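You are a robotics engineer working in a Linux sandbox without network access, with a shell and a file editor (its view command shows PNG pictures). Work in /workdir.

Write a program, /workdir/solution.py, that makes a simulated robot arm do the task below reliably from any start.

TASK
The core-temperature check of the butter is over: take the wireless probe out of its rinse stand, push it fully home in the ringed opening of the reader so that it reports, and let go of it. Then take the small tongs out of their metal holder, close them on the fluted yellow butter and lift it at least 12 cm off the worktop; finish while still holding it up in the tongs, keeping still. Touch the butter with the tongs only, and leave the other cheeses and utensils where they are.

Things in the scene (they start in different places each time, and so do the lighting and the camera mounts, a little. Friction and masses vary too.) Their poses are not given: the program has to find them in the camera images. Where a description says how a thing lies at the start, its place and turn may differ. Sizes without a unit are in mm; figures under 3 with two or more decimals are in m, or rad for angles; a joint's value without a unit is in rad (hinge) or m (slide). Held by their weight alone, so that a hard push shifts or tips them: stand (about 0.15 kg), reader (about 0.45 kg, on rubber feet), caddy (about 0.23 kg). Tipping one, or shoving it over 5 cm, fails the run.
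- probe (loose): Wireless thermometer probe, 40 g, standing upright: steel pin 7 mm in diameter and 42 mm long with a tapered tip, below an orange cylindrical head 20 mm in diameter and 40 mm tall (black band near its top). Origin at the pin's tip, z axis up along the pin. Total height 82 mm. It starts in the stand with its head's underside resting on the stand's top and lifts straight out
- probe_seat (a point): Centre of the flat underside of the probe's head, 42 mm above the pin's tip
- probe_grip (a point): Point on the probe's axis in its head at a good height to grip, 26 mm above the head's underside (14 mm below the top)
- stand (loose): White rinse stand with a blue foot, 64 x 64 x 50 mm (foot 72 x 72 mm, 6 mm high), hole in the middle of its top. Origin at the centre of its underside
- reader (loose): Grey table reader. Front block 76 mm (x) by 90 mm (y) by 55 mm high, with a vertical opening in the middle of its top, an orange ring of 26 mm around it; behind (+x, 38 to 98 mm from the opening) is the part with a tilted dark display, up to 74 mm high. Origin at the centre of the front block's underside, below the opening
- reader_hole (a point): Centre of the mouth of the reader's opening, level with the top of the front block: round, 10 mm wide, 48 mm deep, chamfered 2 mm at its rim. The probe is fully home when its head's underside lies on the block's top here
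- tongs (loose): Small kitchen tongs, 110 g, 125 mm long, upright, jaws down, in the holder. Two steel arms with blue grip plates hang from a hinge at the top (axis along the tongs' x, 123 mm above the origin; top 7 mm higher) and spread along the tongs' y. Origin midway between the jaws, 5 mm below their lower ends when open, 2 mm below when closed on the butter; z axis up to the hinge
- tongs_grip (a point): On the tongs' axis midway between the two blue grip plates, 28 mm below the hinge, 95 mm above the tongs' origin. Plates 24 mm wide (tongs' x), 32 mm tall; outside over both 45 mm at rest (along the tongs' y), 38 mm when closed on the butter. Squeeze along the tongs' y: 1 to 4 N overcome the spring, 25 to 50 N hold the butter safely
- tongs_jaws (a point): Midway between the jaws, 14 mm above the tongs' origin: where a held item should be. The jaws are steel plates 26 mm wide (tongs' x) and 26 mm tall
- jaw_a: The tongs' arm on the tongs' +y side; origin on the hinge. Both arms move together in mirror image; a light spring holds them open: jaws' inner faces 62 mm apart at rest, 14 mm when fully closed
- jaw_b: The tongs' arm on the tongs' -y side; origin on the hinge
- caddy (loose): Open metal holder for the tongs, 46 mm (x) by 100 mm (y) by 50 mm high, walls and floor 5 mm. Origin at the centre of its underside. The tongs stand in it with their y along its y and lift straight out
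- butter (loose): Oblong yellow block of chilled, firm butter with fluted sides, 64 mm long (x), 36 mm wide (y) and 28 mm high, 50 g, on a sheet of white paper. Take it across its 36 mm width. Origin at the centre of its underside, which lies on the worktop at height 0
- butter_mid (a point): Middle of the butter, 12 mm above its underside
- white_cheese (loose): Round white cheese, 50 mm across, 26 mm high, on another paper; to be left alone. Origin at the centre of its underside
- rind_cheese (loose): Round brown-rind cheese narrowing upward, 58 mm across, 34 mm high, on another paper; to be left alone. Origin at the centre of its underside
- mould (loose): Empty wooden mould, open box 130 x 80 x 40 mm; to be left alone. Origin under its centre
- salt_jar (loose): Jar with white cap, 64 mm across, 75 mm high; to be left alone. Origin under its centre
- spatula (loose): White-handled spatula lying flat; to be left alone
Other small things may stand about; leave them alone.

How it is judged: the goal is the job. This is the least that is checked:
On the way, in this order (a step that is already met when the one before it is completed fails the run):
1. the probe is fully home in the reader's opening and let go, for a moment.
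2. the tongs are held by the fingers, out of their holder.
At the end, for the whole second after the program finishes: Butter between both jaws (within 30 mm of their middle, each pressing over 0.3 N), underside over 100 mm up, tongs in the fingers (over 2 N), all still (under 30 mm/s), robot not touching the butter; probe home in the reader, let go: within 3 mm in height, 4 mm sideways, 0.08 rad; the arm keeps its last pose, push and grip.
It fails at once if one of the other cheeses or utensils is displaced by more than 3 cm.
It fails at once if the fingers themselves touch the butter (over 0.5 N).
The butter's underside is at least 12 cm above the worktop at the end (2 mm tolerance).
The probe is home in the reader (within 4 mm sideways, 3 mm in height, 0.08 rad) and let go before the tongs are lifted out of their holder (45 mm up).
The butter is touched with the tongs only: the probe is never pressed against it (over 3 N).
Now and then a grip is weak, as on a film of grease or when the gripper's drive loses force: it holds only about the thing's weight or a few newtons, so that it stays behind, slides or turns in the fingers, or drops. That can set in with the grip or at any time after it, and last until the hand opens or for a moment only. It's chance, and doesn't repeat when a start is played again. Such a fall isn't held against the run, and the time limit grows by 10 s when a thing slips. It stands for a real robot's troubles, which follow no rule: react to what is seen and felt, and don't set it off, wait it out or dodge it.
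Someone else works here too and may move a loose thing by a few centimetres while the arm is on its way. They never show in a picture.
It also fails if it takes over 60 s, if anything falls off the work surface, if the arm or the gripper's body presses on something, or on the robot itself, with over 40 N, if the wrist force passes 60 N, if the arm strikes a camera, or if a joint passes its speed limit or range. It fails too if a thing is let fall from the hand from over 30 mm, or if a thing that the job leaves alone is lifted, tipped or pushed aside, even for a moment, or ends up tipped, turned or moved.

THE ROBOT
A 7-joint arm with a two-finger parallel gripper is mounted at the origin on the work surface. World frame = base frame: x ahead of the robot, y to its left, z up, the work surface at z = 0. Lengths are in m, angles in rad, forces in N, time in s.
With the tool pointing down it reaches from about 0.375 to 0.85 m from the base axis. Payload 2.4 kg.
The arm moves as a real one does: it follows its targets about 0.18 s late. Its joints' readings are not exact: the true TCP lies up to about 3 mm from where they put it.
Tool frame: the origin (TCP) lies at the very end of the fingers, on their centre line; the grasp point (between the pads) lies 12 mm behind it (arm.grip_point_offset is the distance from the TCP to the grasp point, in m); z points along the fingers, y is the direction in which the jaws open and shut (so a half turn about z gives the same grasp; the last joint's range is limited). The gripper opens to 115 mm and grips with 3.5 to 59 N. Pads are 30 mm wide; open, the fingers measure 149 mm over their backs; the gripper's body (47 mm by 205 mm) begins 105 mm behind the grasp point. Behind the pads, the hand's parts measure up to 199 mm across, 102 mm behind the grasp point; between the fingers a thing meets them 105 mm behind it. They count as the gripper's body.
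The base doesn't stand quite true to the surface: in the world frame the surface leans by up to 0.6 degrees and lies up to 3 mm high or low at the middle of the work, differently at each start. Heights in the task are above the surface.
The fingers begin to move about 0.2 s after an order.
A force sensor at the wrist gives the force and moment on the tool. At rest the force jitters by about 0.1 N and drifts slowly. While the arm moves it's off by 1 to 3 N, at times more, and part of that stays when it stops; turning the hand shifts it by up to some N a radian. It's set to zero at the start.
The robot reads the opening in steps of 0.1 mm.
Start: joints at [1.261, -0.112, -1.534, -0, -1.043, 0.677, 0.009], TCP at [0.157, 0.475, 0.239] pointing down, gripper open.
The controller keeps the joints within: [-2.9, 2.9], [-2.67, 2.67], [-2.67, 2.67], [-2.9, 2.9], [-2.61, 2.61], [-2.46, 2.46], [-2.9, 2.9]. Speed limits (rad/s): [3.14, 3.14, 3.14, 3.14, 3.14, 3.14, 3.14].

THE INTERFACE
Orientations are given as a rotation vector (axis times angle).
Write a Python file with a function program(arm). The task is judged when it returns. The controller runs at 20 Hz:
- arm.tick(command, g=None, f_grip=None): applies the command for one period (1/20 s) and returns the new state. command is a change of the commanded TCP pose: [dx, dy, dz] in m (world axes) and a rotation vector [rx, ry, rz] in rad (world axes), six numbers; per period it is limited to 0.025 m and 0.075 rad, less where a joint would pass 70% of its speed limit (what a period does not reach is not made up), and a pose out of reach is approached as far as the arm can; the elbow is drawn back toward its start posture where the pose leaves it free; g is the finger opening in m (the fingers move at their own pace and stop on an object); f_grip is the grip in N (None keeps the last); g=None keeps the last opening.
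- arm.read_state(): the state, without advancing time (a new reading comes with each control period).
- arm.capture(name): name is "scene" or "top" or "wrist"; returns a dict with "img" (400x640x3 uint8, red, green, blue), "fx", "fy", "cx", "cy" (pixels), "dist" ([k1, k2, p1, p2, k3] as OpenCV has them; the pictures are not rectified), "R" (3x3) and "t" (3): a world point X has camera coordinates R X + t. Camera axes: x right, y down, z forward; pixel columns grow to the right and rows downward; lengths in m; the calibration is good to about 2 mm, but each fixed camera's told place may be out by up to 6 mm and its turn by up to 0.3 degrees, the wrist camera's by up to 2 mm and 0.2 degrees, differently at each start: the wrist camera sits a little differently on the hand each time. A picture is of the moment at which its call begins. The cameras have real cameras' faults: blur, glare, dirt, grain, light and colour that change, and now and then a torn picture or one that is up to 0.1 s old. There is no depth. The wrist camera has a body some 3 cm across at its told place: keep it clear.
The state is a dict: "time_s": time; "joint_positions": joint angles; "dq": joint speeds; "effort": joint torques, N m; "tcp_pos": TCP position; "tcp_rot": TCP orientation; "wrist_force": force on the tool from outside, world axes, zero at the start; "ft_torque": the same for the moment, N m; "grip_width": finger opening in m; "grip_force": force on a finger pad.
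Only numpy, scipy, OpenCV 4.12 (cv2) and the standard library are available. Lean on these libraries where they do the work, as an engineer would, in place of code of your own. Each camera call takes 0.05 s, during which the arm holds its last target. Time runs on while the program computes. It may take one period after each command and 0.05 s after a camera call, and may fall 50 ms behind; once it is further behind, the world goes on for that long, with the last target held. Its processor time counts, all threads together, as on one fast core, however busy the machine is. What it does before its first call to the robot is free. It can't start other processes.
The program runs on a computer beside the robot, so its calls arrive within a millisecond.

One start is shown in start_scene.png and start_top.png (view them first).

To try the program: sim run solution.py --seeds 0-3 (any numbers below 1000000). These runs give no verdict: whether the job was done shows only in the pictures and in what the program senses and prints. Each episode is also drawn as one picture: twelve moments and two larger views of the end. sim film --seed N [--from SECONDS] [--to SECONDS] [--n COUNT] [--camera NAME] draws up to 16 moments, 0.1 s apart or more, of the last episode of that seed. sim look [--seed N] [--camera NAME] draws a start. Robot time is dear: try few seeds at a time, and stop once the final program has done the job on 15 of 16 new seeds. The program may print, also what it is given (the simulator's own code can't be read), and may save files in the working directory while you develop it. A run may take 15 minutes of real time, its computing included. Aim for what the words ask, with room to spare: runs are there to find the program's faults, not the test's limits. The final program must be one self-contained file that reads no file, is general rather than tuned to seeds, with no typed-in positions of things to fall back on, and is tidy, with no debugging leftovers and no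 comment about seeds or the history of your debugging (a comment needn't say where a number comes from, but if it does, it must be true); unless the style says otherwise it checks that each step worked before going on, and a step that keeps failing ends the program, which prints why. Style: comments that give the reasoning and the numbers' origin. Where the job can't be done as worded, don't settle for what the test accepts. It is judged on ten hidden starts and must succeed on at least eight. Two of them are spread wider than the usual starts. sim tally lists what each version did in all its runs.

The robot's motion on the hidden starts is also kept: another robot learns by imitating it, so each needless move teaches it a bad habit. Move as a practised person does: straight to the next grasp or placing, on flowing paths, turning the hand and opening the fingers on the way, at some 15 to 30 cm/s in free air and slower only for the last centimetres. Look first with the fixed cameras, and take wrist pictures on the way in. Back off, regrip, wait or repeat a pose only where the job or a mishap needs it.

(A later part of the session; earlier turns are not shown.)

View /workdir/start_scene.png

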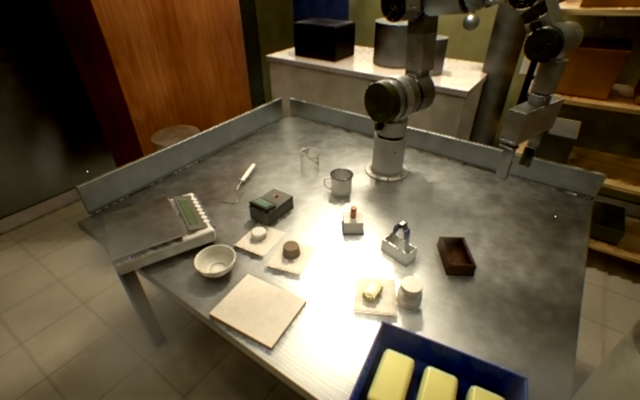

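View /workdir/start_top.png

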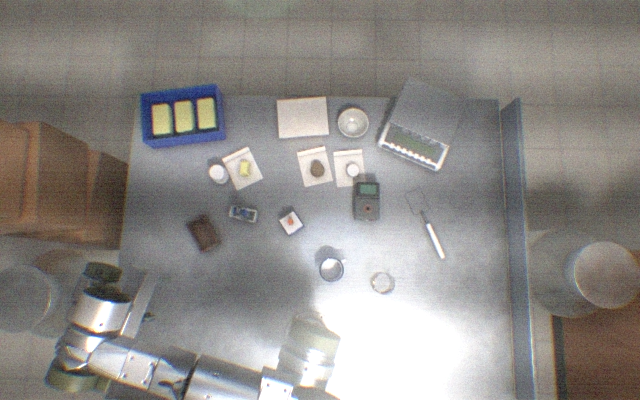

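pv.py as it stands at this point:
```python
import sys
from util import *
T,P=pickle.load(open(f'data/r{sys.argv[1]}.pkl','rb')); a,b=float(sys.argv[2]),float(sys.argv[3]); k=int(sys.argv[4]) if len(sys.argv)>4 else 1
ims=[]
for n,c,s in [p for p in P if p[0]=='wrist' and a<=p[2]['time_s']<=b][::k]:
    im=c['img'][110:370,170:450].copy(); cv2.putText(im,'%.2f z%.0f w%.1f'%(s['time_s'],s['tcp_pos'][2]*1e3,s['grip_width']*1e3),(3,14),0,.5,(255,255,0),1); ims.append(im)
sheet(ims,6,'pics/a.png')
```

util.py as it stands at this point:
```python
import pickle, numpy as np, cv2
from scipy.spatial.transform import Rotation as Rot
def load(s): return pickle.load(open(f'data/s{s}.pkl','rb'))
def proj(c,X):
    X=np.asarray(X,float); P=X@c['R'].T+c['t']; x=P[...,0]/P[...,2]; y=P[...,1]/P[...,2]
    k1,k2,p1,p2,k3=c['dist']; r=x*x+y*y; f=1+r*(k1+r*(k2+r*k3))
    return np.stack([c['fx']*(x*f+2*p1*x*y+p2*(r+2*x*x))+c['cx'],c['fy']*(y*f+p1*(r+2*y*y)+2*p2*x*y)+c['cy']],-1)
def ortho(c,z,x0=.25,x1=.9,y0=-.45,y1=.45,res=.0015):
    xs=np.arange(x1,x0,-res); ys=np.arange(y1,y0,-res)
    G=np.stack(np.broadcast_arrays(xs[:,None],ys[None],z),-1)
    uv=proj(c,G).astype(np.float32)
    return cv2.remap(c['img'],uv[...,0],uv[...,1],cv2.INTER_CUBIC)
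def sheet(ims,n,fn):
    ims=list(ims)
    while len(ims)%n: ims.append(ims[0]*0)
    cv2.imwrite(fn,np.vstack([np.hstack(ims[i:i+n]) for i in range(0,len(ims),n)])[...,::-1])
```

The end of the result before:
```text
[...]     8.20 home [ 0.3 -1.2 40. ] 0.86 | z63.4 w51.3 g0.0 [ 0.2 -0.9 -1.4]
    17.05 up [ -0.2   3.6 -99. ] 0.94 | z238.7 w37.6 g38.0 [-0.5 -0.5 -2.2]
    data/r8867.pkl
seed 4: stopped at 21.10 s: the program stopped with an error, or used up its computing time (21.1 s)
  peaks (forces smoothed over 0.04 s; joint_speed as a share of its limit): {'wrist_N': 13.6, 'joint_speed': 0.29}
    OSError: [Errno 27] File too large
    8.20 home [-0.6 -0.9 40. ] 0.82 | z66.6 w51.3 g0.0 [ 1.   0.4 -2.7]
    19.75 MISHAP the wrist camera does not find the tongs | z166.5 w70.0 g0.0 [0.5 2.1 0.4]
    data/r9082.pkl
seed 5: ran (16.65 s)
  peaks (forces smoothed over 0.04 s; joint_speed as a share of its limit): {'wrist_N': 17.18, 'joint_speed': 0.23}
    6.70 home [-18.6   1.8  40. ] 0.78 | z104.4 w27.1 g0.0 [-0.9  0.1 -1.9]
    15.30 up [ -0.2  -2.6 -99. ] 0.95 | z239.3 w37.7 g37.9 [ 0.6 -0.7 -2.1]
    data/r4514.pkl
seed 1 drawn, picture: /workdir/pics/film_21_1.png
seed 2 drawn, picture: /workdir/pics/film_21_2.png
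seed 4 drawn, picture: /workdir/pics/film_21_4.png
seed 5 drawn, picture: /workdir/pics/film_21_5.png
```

```bash
cd /workdir; awk '/^seed 5/,/home/' o.txt | tail -24; awk '/^seed 4/,/^seed 5/' o.txt | tail -32; ls -la data/r*; ulimit -f; python3 pv.py 7342 4 9; cp pics/a.png pics/b.png; python3 pv.py 4514 3.8 7; python3 -c "
import cv2,numpy as np
cv2.imwrite('pics/a.png',np.vstack([cv2.imread('pics/b.png')[:520],cv2.imread('pics/a.png')]))"
```

View /workdir/pics/a.png

View /workdir/pics/film_21_4.png

```text
    4.10   held [ 2.4 -1.   0. ] 0.91 5.75 | z78.6 w19.4 g22.0 [-0.  -0.4 -1.8]
    4.40   held [ 2.4 -0.6  0. ] 0.91 5.7 | z137.8 w19.4 g22.0 [ 1.9  0.7 -0. ]
    4.70   held [ 2.4 -0.6  0. ] 0.91 5.78 | z176.6 w19.4 g22.0 [ 1.1  0.5 -0.1]
    4.85   held [ 2.4 -0.8  0. ] 0.91 5.83 | z182.4 w19.4 g22.0 [-0.6  2.9 -1.3]
    4.85 reader [ 483.9 -257.7   55. ] 0.0 0.86 | z182.4 w19.4 g22.0 [-0.6  2.9 -1.3]
    5.00   held [ 2.4 -0.8  0. ] 0.91 5.81 | z183.7 w19.4 g22.0 [-0.2  2.7 -1.8]
    5.00 reader [ 483.9 -258.    55. ] 0.0 0.87 | z183.7 w19.4 g22.0 [-0.2  2.7 -1.8]
    5.15   held [ 2.4 -0.4  0. ] 0.92 5.56 | z183.8 w19.4 g22.0 [ 1.2  2.7 -0.9]
    5.15 reader [ 483.9  -258.15   55.  ] 0.0 0.88 | z183.8 w19.4 g22.0 [ 1.2  2.7 -0.9]
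    5.30   held [ 2.4 -0.8  0. ] 0.92 5.79 | z183.5 w19.4 g22.0 [ 1.   0.6 -2. ]
    5.30 reader [ 483.9 -258.3   55. ] 0.0 0.88 | z183.5 w19.4 g22.0 [ 1.   0.6 -2. ]
    5.45   held [ 2.4 -0.8  0. ] 0.92 5.81 | z181.1 w19.4 g22.0 [ 0.5  0.  -1.3]
    5.45 reader [ 483.6  -258.45   55.  ] 0.0 0.89 | z181.1 w19.4 g22.0 [ 0.5  0.  -1.3]
    5.60   held [ 2.  -0.4  0. ] 0.9 4.58 | z168.4 w19.4 g22.0 [ 0.7 -0.7 -1.1]
    5.60 reader [ 483.6 -258.6   55. ] 0.0 0.92 | z168.4 w19.4 g22.0 [ 0.7 -0.7 -1.1]
    5.75   held [ 2.4 -0.8  0. ] 0.88 5.82 | z154.0 w19.4 g22.0 [ 0.8 -0.5  0.1]
    5.75 ring [ 483.6  -258.75   55.  ] 0.92 | z154.0 w19.4 g22.0 [ 0.8 -0.5  0.1]
    5.90   held [ 2.4 -0.8  0. ] 0.88 5.74 | z133.6 w19.4 g22.0 [-0.4 -0.5 -1.2]
    5.90 ring [ 483.6 -258.6   55. ] 0.93 | z133.6 w19.4 g22.0 [-0.4 -0.5 -1.2]
    6.20 contact [ 0.08 -0.32 37.37] | z109.1 w19.4 g22.0 [ 0.4 -0.9  3.6]
    6.40 pressed [ 0.85 -0.72 35.92] | z107.7 w19.4 g22.0 [-1.1  1.4 16.4]
    6.70 home [-18.6   1.8  40. ] 0.78 | z104.4 w27.1 g0.0 [-0.9  0.1 -1.9]
seed 5 drawn, picture: /workdir/pics/film_21_5.png
4 run
    15.70 tongs [470.  217.8 111. ] 30.0 0.77 | z157.6 w70.0 g0.0 [-0.8  0.5 -0.9]
    15.85 tongs [473.6 220.4 111. ] 20.0 0.76 | z151.1 w70.0 g0.0 [ 0.4  0.6 -0.5]
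    16.00 tongs [474.6 220.8 111. ] 18.0 0.76 | z151.4 w70.0 g0.0 [-0.  -0.8 -0.7]
    16.15 tongs [475.6 220.4 111. ] 14.0 0.69 | z158.1 w70.0 g0.0 [-0.6 -0.4 -1.8]
    16.30 tongs [481.  184.4 111. ] 173.0 0.72 | z173.3 w70.0 g0.0 [-0.3  0.3  1.2]
    16.45 tongs [480.6 184.  111. ] 173.0 0.73 | z166.9 w70.0 g0.0 [-0.6  1.5 -0.9]
    16.60 tongs [477.6 181.4 111. ] 168.0 0.78 | z159.9 w70.0 g0.0 [ 0.7  0.1 -0.8]
    16.75 tongs [477.6 181.  111. ] 168.0 0.78 | z157.1 w70.0 g0.0 [-0.5  2.1 -1. ]
    16.90 tongs [474.2 149.8 111. ] 165.0 0.77 | z165.5 w70.0 g0.0 [0.1 1.6 0.8]
    17.05 tongs [472.6 151.  111. ] 163.0 0.76 | z171.8 w70.0 g0.0 [1.3 0.9 1.8]
    17.20 tongs [469.8 151.4 111. ] 157.0 0.73 | z161.4 w70.0 g0.0 [-0.1  1.3 -0.7]
    17.35 tongs [474. 221. 111.] 19.0 0.76 | z158.0 w70.0 g0.0 [ 0.2  2.7 -1.1]
    17.50 tongs [480.6 186.4 111. ] 173.0 0.77 | z167.8 w70.0 g0.0 [1.  2.5 1. ]
    17.65 tongs [480.  187.4 111. ] -6.0 0.82 | z167.5 w70.0 g0.0 [ 0.   0.2 -0.2]
    17.80 tongs [479.6 187.4 111. ] -4.0 0.82 | z165.7 w70.0 g0.0 [ 0.3 -0.2 -1. ]
    17.95 tongs [476.6 222.4 111. ] 14.0 0.75 | z175.3 w70.0 g0.0 [0.  0.2 0.8]
    18.10 tongs [476.  221.4 111. ] 16.0 0.74 | z172.6 w70.0 g0.0 [0.3 1.2 0.6]
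    18.25 tongs [474.6 220.4 111. ] 16.0 0.76 | z162.1 w70.0 g0.0 [ 0.4  0.3 -1.1]
    18.40 tongs [474.4 219.4 111. ] 16.0 0.7 | z157.1 w70.0 g0.0 [-0.4 -0.7 -0.4]
    18.55 tongs [481.  184.4 111. ] 173.0 0.72 | z162.3 w70.0 g0.0 [-0.7 -0.4  0.2]
    18.70 tongs [477.6 181.4 111. ] 168.0 0.78 | z162.0 w70.0 g0.0 [-0.8  1.5 -0.3]
    18.85 tongs [477.  179.4 111. ] 170.0 0.8 | z156.7 w70.0 g0.0 [ 0.4  1.2 -1. ]
    19.00 tongs [477. 180. 111.] 170.0 0.78 | z153.3 w70.0 g0.0 [-0.4  2.2 -1.7]
    19.15 tongs [474.6 150.  111. ] 166.0 0.78 | z166.2 w70.0 g0.0 [0.6 1.5 0.8]
    19.30 tongs [472.4 151.  111. ] 164.0 0.76 | z171.1 w70.0 g0.0 [ 1.1 -0.   1.3]
    19.45 tongs [469. 151. 111.] 158.0 0.72 | z160.7 w70.0 g0.0 [-1.7  1.3 -1.8]
    19.60 tongs [473.4 221.  111. ] 21.0 0.76 | z156.8 w70.0 g0.0 [-0.9  1.9 -1.6]
    19.75 MISHAP the wrist camera does not find the tongs | z166.5 w70.0 g0.0 [0.5 2.1 0.4]
    data/r9082.pkl
seed 5: ran (16.65 s)
seed 4 drawn, picture: /workdir/pics/film_21_4.png
seed 5 drawn, picture: /workdir/pics/film_21_5.png
-rw-r--r-- 1 agent agent 39605454 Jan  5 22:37 data/r0861.pkl
-rw-r--r-- 1 agent agent 42670564 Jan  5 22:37 data/r4450.pkl
-rw-r--r-- 1 agent agent 43981100 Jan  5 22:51 data/r4514.pkl
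-rw-r--r-- 1 agent agent 40909238 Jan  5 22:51 data/r7342.pkl
-rw-r--r-- 1 agent agent 40929599 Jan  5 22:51 data/r8867.pkl
-rw-r--r-- 1 agent agent 67108864 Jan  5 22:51 data/r9082.pkl
unlimited
```

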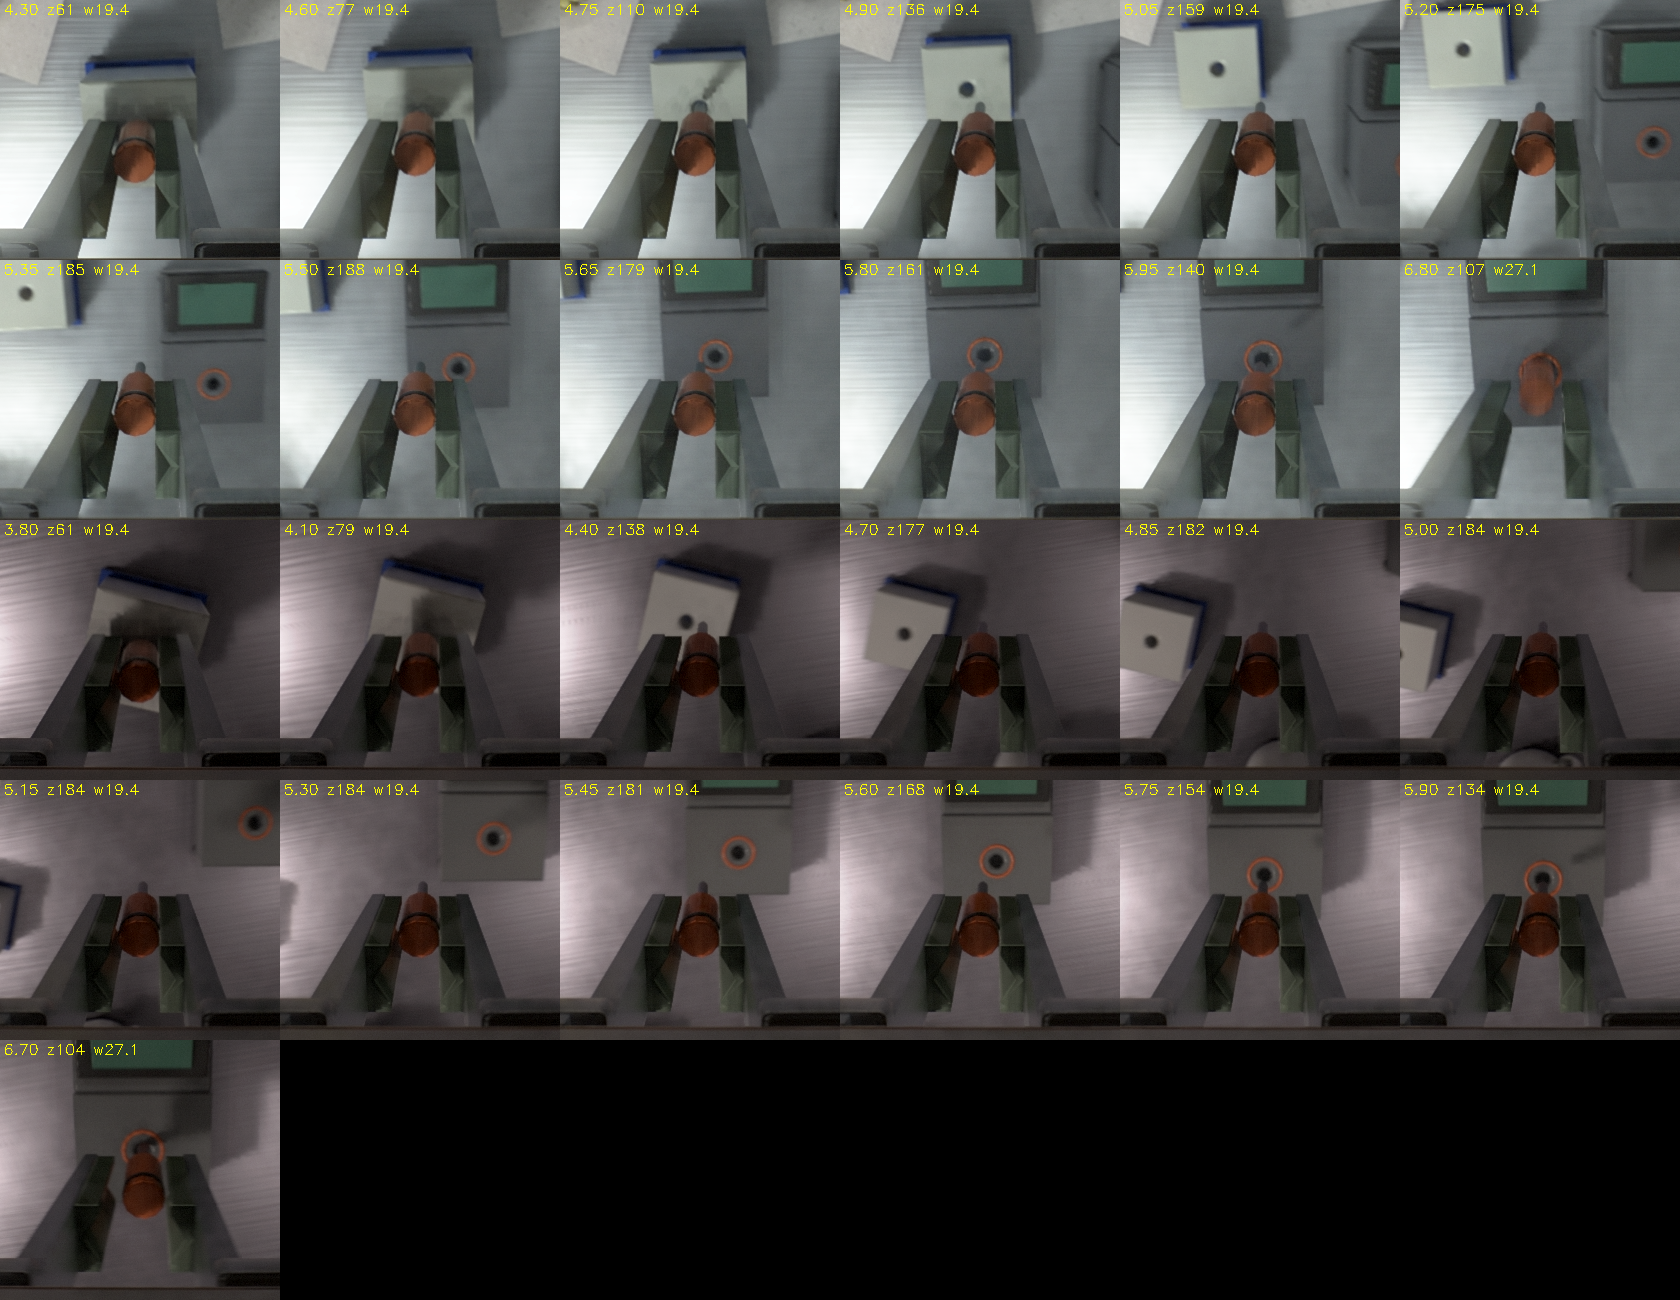

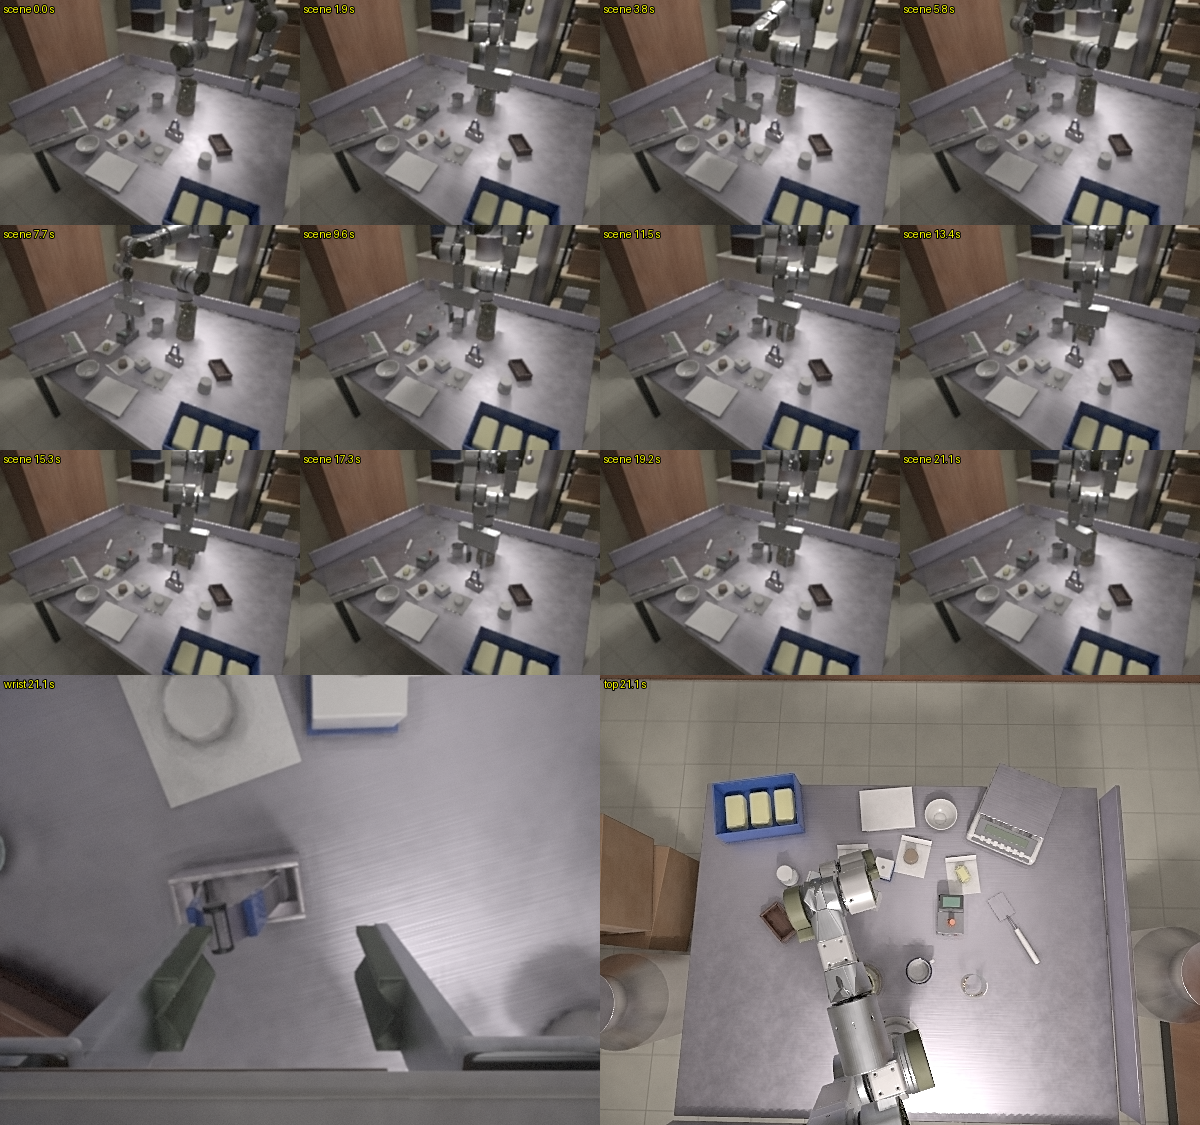

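```bash
cd /workdir; grep -E -A2 'settle' o.txt; cat > tv.py <<'E'
import sys
from util import *
np.set_printoptions(precision=2,suppress=True,linewidth=170)
T,P=pickle.load(open(f'data/r{sys.argv[1]}.pkl','rb')); a,b=float(sys.argv[2]),float(sys.argv[3])
p=np.array([.157,.475,.239])
for c,g,f,s in T:
    p=p+c[:3]
    if a<=s['time_s']<=b: print('%.2f'%s['time_s'],p*1e3,s['tcp_pos']*1e3,Rot.from_rotvec(s['tcp_rot']).apply([0,0,1000])[:2],s['wrist_force'],s['ft_torque'],'%.1f %.1f'%(s['grip_width']*1e3,s['grip_force']))
E
python3 tv.py 7342 3.9 4.8; python3 tv.py 7342 6.1 6.7;  python3 tv.py 4514 3.5 4.3; python3 tv.py 4514 6.05 6.6
python3 -c "
from util import *
ims=[]
for r,ts in (('7342',(4.3,4.6,5.2)),('4514',(3.8,4.1,4.85)),('4450',(5.55,6.1,6.4))):
  T,P=pickle.load(open(f'data/r{r}.pkl','rb'))
  for t in ts:
    c=min(P,key=lambda p:abs(p[2]['time_s']-t))[1]; ims.append(cv2.resize((255*(c['img'][200:310,255:365]/255)**.6).astype(np.uint8),None,fx=5,fy=5,interpolation=cv2.INTER_CUBIC))
sheet(ims,3,'pics/a.png')"
```

View /workdir/pics/a.png

```text
    4.30 settle [0.4 1.4 0. ] 0.92 | z61.4 w19.4 g22.0 [-1.9 -0.3  0.8]
    4.60   held [3.4 0.  0. ] 0.92 7.49 | z76.8 w19.4 g22.0 [-2.  -0.1 -1.6]
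    4.75   held [3.4 0.  0. ] 0.91 7.88 | z109.7 w19.4 g22.0 [1.2 1.1 0. ]
--
    10.75 settle [-0.4  2.4  0. ] 0.61 | z83.7 w32.1 g37.5 [-1.1  0.2  0.1]
    11.10   held [-0.4  0.   0. ] 0.59 -0.84 | z109.3 w32.0 g37.5 [-2.  -0.  -1.4]
    11.40   held [-0.4  0.   0. ] 0.6 -0.86 | z169.0 w32.0 g37.5 [-1.5  0.5 -1.7]
--
    4.10 settle [1. 0. 0.] 0.89 | z61.2 w19.4 g22.0 [-0.8 -0.6  0.8]
    4.40   held [-0.4  0.   0. ] 0.88 -0.82 | z78.4 w19.4 g22.0 [-2.1 -0.2 -2. ]
    4.70   held [-0.4  0.   0. ] 0.88 -0.85 | z138.9 w19.4 g22.0 [-1.3  0.1  0.3]
--
    12.65 settle [0. 1. 0.] 0.53 | z83.5 w31.7 g37.5 [-0.4 -0.6  1. ]
    13.00   held [0. 0. 0.] 0.53 0.0 | z109.8 w31.6 g37.7 [-0.5 -0.5 -2. ]
    13.30   held [-3.8  4.2  0. ] 0.42 0.0 | z169.9 w31.6 g37.7 [-1.3  0.9 -1.6]
--
    4.15 settle [0.  0.6 0. ] 0.91 | z61.4 w19.4 g22.0 [-0.3  1.   0.8]
    4.45   held [0.4 0.  0. ] 0.9 0.84 | z75.7 w19.4 g22.0 [-1.9  0.3 -2.7]
    4.75   held [0.4 0.  0. ] 0.91 0.87 | z137.4 w19.4 g22.0 [ 0.2  1.  -1. ]
--
    3.80 settle [1. 0. 0.] 0.89 | z61.2 w19.4 g22.0 [ 0.6 -0.7  0.8]
    4.10   held [ 2.4 -1.   0. ] 0.91 5.75 | z78.6 w19.4 g22.0 [-0.  -0.4 -1.8]
    4.40   held [ 2.4 -0.6  0. ] 0.91 5.7 | z137.8 w19.4 g22.0 [ 1.9  0.7 -0. ]
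--
    10.20 settle [1. 0. 0.] 0.49 | z82.0 w31.7 g37.7 [ 0.5 -0.7 -1.9]
    10.55   held [-0.4  1.   0. ] 0.52 0.31 | z111.2 w31.7 g37.7 [ 0.6  0.2 -1.5]
    10.85   held [-0.4  1.   0. ] 0.57 0.33 | z169.5 w31.7 g37.7 [ 0.3  0.5 -0.8]
3.90 [548.7  -54.6   61.05] [547.58 -54.75  66.39] [-2.28  0.1 ] [-1.94 -0.01 -0.93] [-0.03  0.02  0.01] 48.0 0.0
3.95 [548.7 -54.6  61. ] [547.77 -54.78  64.  ] [-1.81  0.07] [-1.8  -0.24 -1.32] [-0.03  0.03  0.  ] 48.0 0.0
4.00 [548.7 -54.6  61. ] [548.03 -54.82  62.58] [-1.16  0.01] [-1.66  0.05 -0.79] [-0.03  0.03  0.  ] 45.3 0.0
4.05 [548.7 -54.6  61. ] [548.36 -54.85  61.9 ] [-0.34 -0.08] [-1.68  0.12 -0.58] [-0.03  0.03 -0.  ] 40.4 0.0
4.10 [548.7 -54.6  61. ] [548.69 -54.89  61.63] [ 0.49 -0.18] [-1.7   0.   -0.68] [-0.03  0.01  0.  ] 34.6 0.0
4.15 [548.7 -54.6  61. ] [548.92 -54.9   61.52] [ 1.07 -0.23] [-1.39 -0.09 -0.41] [-0.04  0.02 -0.  ] 28.5 0.0
4.20 [548.7 -54.6  61. ] [548.97 -54.93  61.41] [ 1.24 -0.31] [-1.57 -0.34 -0.43] [-0.05  0.01  0.  ] 22.3 0.0
4.25 [548.7 -54.6  61. ] [548.98 -54.97  61.36] [ 1.28 -0.3 ] [-1.66 -0.24  0.09] [-0.08  0.04  0.  ] 19.4 22.0
4.30 [548.7 -54.6  63.5] [548.99 -54.98  61.36] [ 1.31 -0.37] [-1.88 -0.29  0.85] [-0.11  0.06  0.01] 19.4 22.0
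4.40 [548.7 -54.6  76. ] [549.   -54.98  61.36] [ 1.33 -0.36] [-1.75 -0.37  0.94] [-0.09  0.06  0.01] 19.4 22.0
4.45 [548.7 -54.6  86. ] [548.98 -54.99  61.33] [ 1.32 -0.37] [-1.56 -0.5   0.58] [-0.11  0.01  0.01] 19.7 12.3
4.50 [548.7 -54.6  96. ] [547.15 -54.78  62.15] [-3.1   0.25] [ 0.02 -0.33 -2.45] [-0.16 -0.14  0.01] 19.9 3.3
4.55 [548.7 -54.6 106. ] [543.24 -54.3   67.14] [-12.41   1.48] [-2.2  -0.29 -3.13] [-0.09  0.14  0.  ] 19.4 22.0
4.60 [548.7 -54.6 116. ] [543.65 -54.08  76.8 ] [-12.02   1.64] [-2.   -0.14 -1.59] [-0.01  0.13  0.01] 19.4 22.0
4.70 [545.34 -61.09 134.32] [549.46 -54.88 100.34] [ 1.45 -0.04] [-1.16 -1.11 -0.06] [-0.04  0.09 -0.  ] 19.4 22.0
4.75 [541.98 -67.58 142.64] [551.19 -55.02 109.69] [6.44 0.22] [1.21 1.14 0.01] [ 0.07 -0.22  0.02] 19.4 22.0
6.10 [ 472.4  -213.8   111.97] [ 471.42 -212.86  123.25] [-2.2   1.78] [-2.28  0.34 -1.17] [-0.01  0.09  0.  ] 19.4 22.0
6.15 [ 472.4  -213.8   109.22] [ 471.91 -213.05  119.87] [-1.08  1.25] [-1.59  0.15 -0.77] [-0.03  0.04  0.01] 19.4 22.0
6.20 [ 472.4  -213.8   106.47] [ 472.68 -213.4   116.65] [0.71 0.46] [-1.47  0.19 -0.48] [-0.05 -0.02 -0.  ] 19.4 22.0
6.25 [ 472.4  -213.8   103.72] [ 472.68 -213.43  113.44] [0.74 0.42] [-1.53  0.26 -0.37] [-0.03  0.02  0.02] 19.4 22.0
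6.30 [ 472.4  -213.8   100.97] [ 472.65 -213.47  111.16] [0.49 0.6 ] [-3.52  0.98 13.42] [0.18 0.33 0.02] 19.4 22.0
6.35 [ 472.4  -213.8   109.66] [ 473.57 -213.88  110.76] [ 2.68 -0.29] [-4.36  1.93 19.85] [0.59 0.64 0.02] 19.4 22.0
6.40 [ 472.4  -213.8   109.66] [ 473.91 -214.01  110.3 ] [ 3.22 -0.52] [-4.28  2.1  22.92] [0.59 0.74 0.02] 19.4 22.0
6.45 [ 472.4  -213.8   109.66] [ 473.19 -214.08  109.12] [ 1.98 -0.7 ] [-2.17 -0.75  1.83] [-0.09  0.49  0.  ] 19.4 22.0
6.50 [ 472.4  -213.8   109.66] [ 471.04 -213.26  106.26] [-3.18  1.96] [-2.82 -0.63 -2.65] [-0.22  0.4   0.01] 19.4 22.0
6.55 [ 472.4  -213.8   106.26] [ 470.82 -213.28  106.57] [-3.27  1.83] [-3.8   0.11 -1.54] [-0.14  0.5  -0.01] 19.4 22.0
6.60 [ 472.4  -213.8   106.26] [ 472.35 -213.97  108.24] [0.19 0.04] [-2.83 -0.42  0.66] [-0.08  0.6  -0.  ] 19.4 22.0
6.65 [ 472.4  -213.8   106.26] [ 472.09 -213.89  107.64] [-0.28  0.34] [-3.06 -0.69  0.48] [-0.14  0.46 -0.01] 19.4 22.0
6.70 [ 472.4  -213.8   106.26] [ 471.56 -213.6   106.47] [-1.39  1.01] [-3.3  -0.81 -0.64] [-0.16  0.41  0.01] 19.4 22.0
3.50 [426.9  17.4  61. ] [426.2   17.24  62.56] [-1.23  0.06] [ 0.76 -0.83 -1.09] [-0.06 -0.05  0.03] 45.3 0.0
3.55 [426.9  17.4  61. ] [426.53  17.22  61.85] [-0.4   0.03] [ 0.86 -0.9  -0.79] [-0.06 -0.04  0.02] 40.4 0.0
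3.60 [426.9  17.4  61. ] [426.85  17.22  61.53] [0.39 0.03] [ 0.58 -0.52 -0.61] [-0.06 -0.04  0.03] 34.6 0.0
3.65 [426.9  17.4  61. ] [427.05  17.21  61.38] [0.9  0.02] [ 0.77 -0.42 -0.62] [-0.07 -0.05  0.03] 28.5 0.0
3.70 [426.9  17.4  61. ] [427.1   17.21  61.26] [1.07 0.04] [ 0.85 -0.5  -0.45] [-0.07 -0.04  0.01] 22.3 0.0
3.75 [426.9  17.4  61. ] [427.12  17.21  61.24] [1.12 0.03] [ 0.69 -0.56 -0.2 ] [-0.06 -0.    0.02] 19.4 22.0
3.80 [426.9  17.4  63.5] [427.16  17.2   61.22] [1.2  0.02] [ 0.65 -0.68  0.79] [-0.06  0.01  0.03] 19.4 22.0
3.90 [426.9  17.4  76. ] [427.16  17.24  61.18] [1.24 0.09] [ 0.67 -0.5   0.36] [-0.05 -0.02  0.02] 19.7 12.3
3.95 [426.9  17.4  86. ] [427.09  17.24  61.13] [1.11 0.1 ] [ 1.15 -0.61 -0.88] [-0.05 -0.11  0.01] 19.9 3.1
4.00 [426.9  17.4  96. ] [424.62  17.19  62.58] [-4.78  0.08] [ 2.03 -0.16 -3.54] [-0.05 -0.11  0.02] 19.9 2.5
4.05 [426.9  17.4 106. ] [421.62  17.1   68.65] [-12.01  -0.28] [-0.05 -0.71 -2.75] [-0.04  0.09  0.03] 19.4 22.0
4.10 [426.9  17.4 116. ] [422.95  17.07  78.58] [-9.56 -0.33] [-0.03 -0.43 -1.77] [0.02 0.13 0.03] 19.4 22.0
4.20 [428.27  10.22 134.32] [427.82  17.2  100.65] [ 1.67 -0.1 ] [ 0.4  -0.78  0.7 ] [-0.07  0.05  0.01] 19.4 22.0
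4.25 [429.65   3.04 142.64] [429.1   17.03 109.46] [4.67 0.78] [ 2.62  1.53 -0.53] [ 0.09 -0.19  0.02] 19.4 22.0
4.30 [431.47  -6.48 150.21] [427.5   14.2  118.18] [-0.27  0.51] [-0.88  0.59 -1.13] [0.05 0.08 0.01] 19.4 22.0
6.05 [ 482.6  -258.6   107.44] [ 481.67 -258.26  118.66] [-2.15  0.29] [ 0.81 -0.56 -1.43] [-0.03 -0.01  0.04] 19.4 22.0
6.10 [ 482.6  -258.6   104.69] [ 482.16 -258.62  115.55] [-0.86 -0.39] [ 0.51 -0.39 -0.73] [-0.06 -0.03  0.03] 19.4 22.0
6.15 [ 482.6  -258.6   101.94] [ 482.77 -258.98  112.37] [ 0.64 -1.06] [ 1.06 -0.59 -0.7 ] [-0.07 -0.08  0.02] 19.4 22.0
6.20 [ 482.6  -258.6    99.19] [ 482.68 -258.92  109.11] [ 0.49 -0.8 ] [ 0.36 -0.89  3.6 ] [-0.09 -0.02  0.02] 19.4 22.0
6.25 [ 482.6  -258.6   107.61] [ 483.16 -259.3   108.11] [ 1.54 -1.26] [-0.51  0.77 13.64] [0.42 0.36 0.04] 19.4 22.0
6.30 [ 482.6  -258.6   107.61] [ 483.54 -259.32  107.8 ] [ 2.08 -1.54] [-1.69  1.22 18.94] [0.41 0.58 0.03] 19.4 22.0
6.35 [ 482.6  -258.6   107.61] [ 483.4 -259.3  107.7] [ 1.95 -1.38] [-1.17  1.16 16.29] [0.48 0.47 0.04] 19.4 22.0
6.40 [ 482.6  -258.6   107.61] [ 483.45 -259.32  107.67] [ 2.02 -1.4 ] [-1.11  1.36 16.39] [0.49 0.47 0.03] 19.4 22.0
6.45 [ 482.6  -258.6   107.67] [ 483.42 -259.26  107.66] [ 1.93 -1.38] [-1.23  1.21 16.04] [0.45 0.48 0.04] 19.4 22.0
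6.50 [ 482.6  -258.6   107.67] [ 483.43 -259.29  107.67] [ 1.99 -1.35] [-1.07  1.51 16.36] [0.51 0.45 0.03] 19.4 22.0
6.55 [ 482.6  -258.6   107.67] [ 483.42 -259.27  107.65] [ 1.94 -1.37] [-1.33  1.32 16.26] [0.46 0.47 0.03] 19.4 22.0
6.60 [ 482.6  -258.6   107.67] [ 483.43 -259.28  107.66] [ 1.97 -1.35] [-1.15  1.44 16.17] [0.48 0.46 0.04] 19.4 22.0
```

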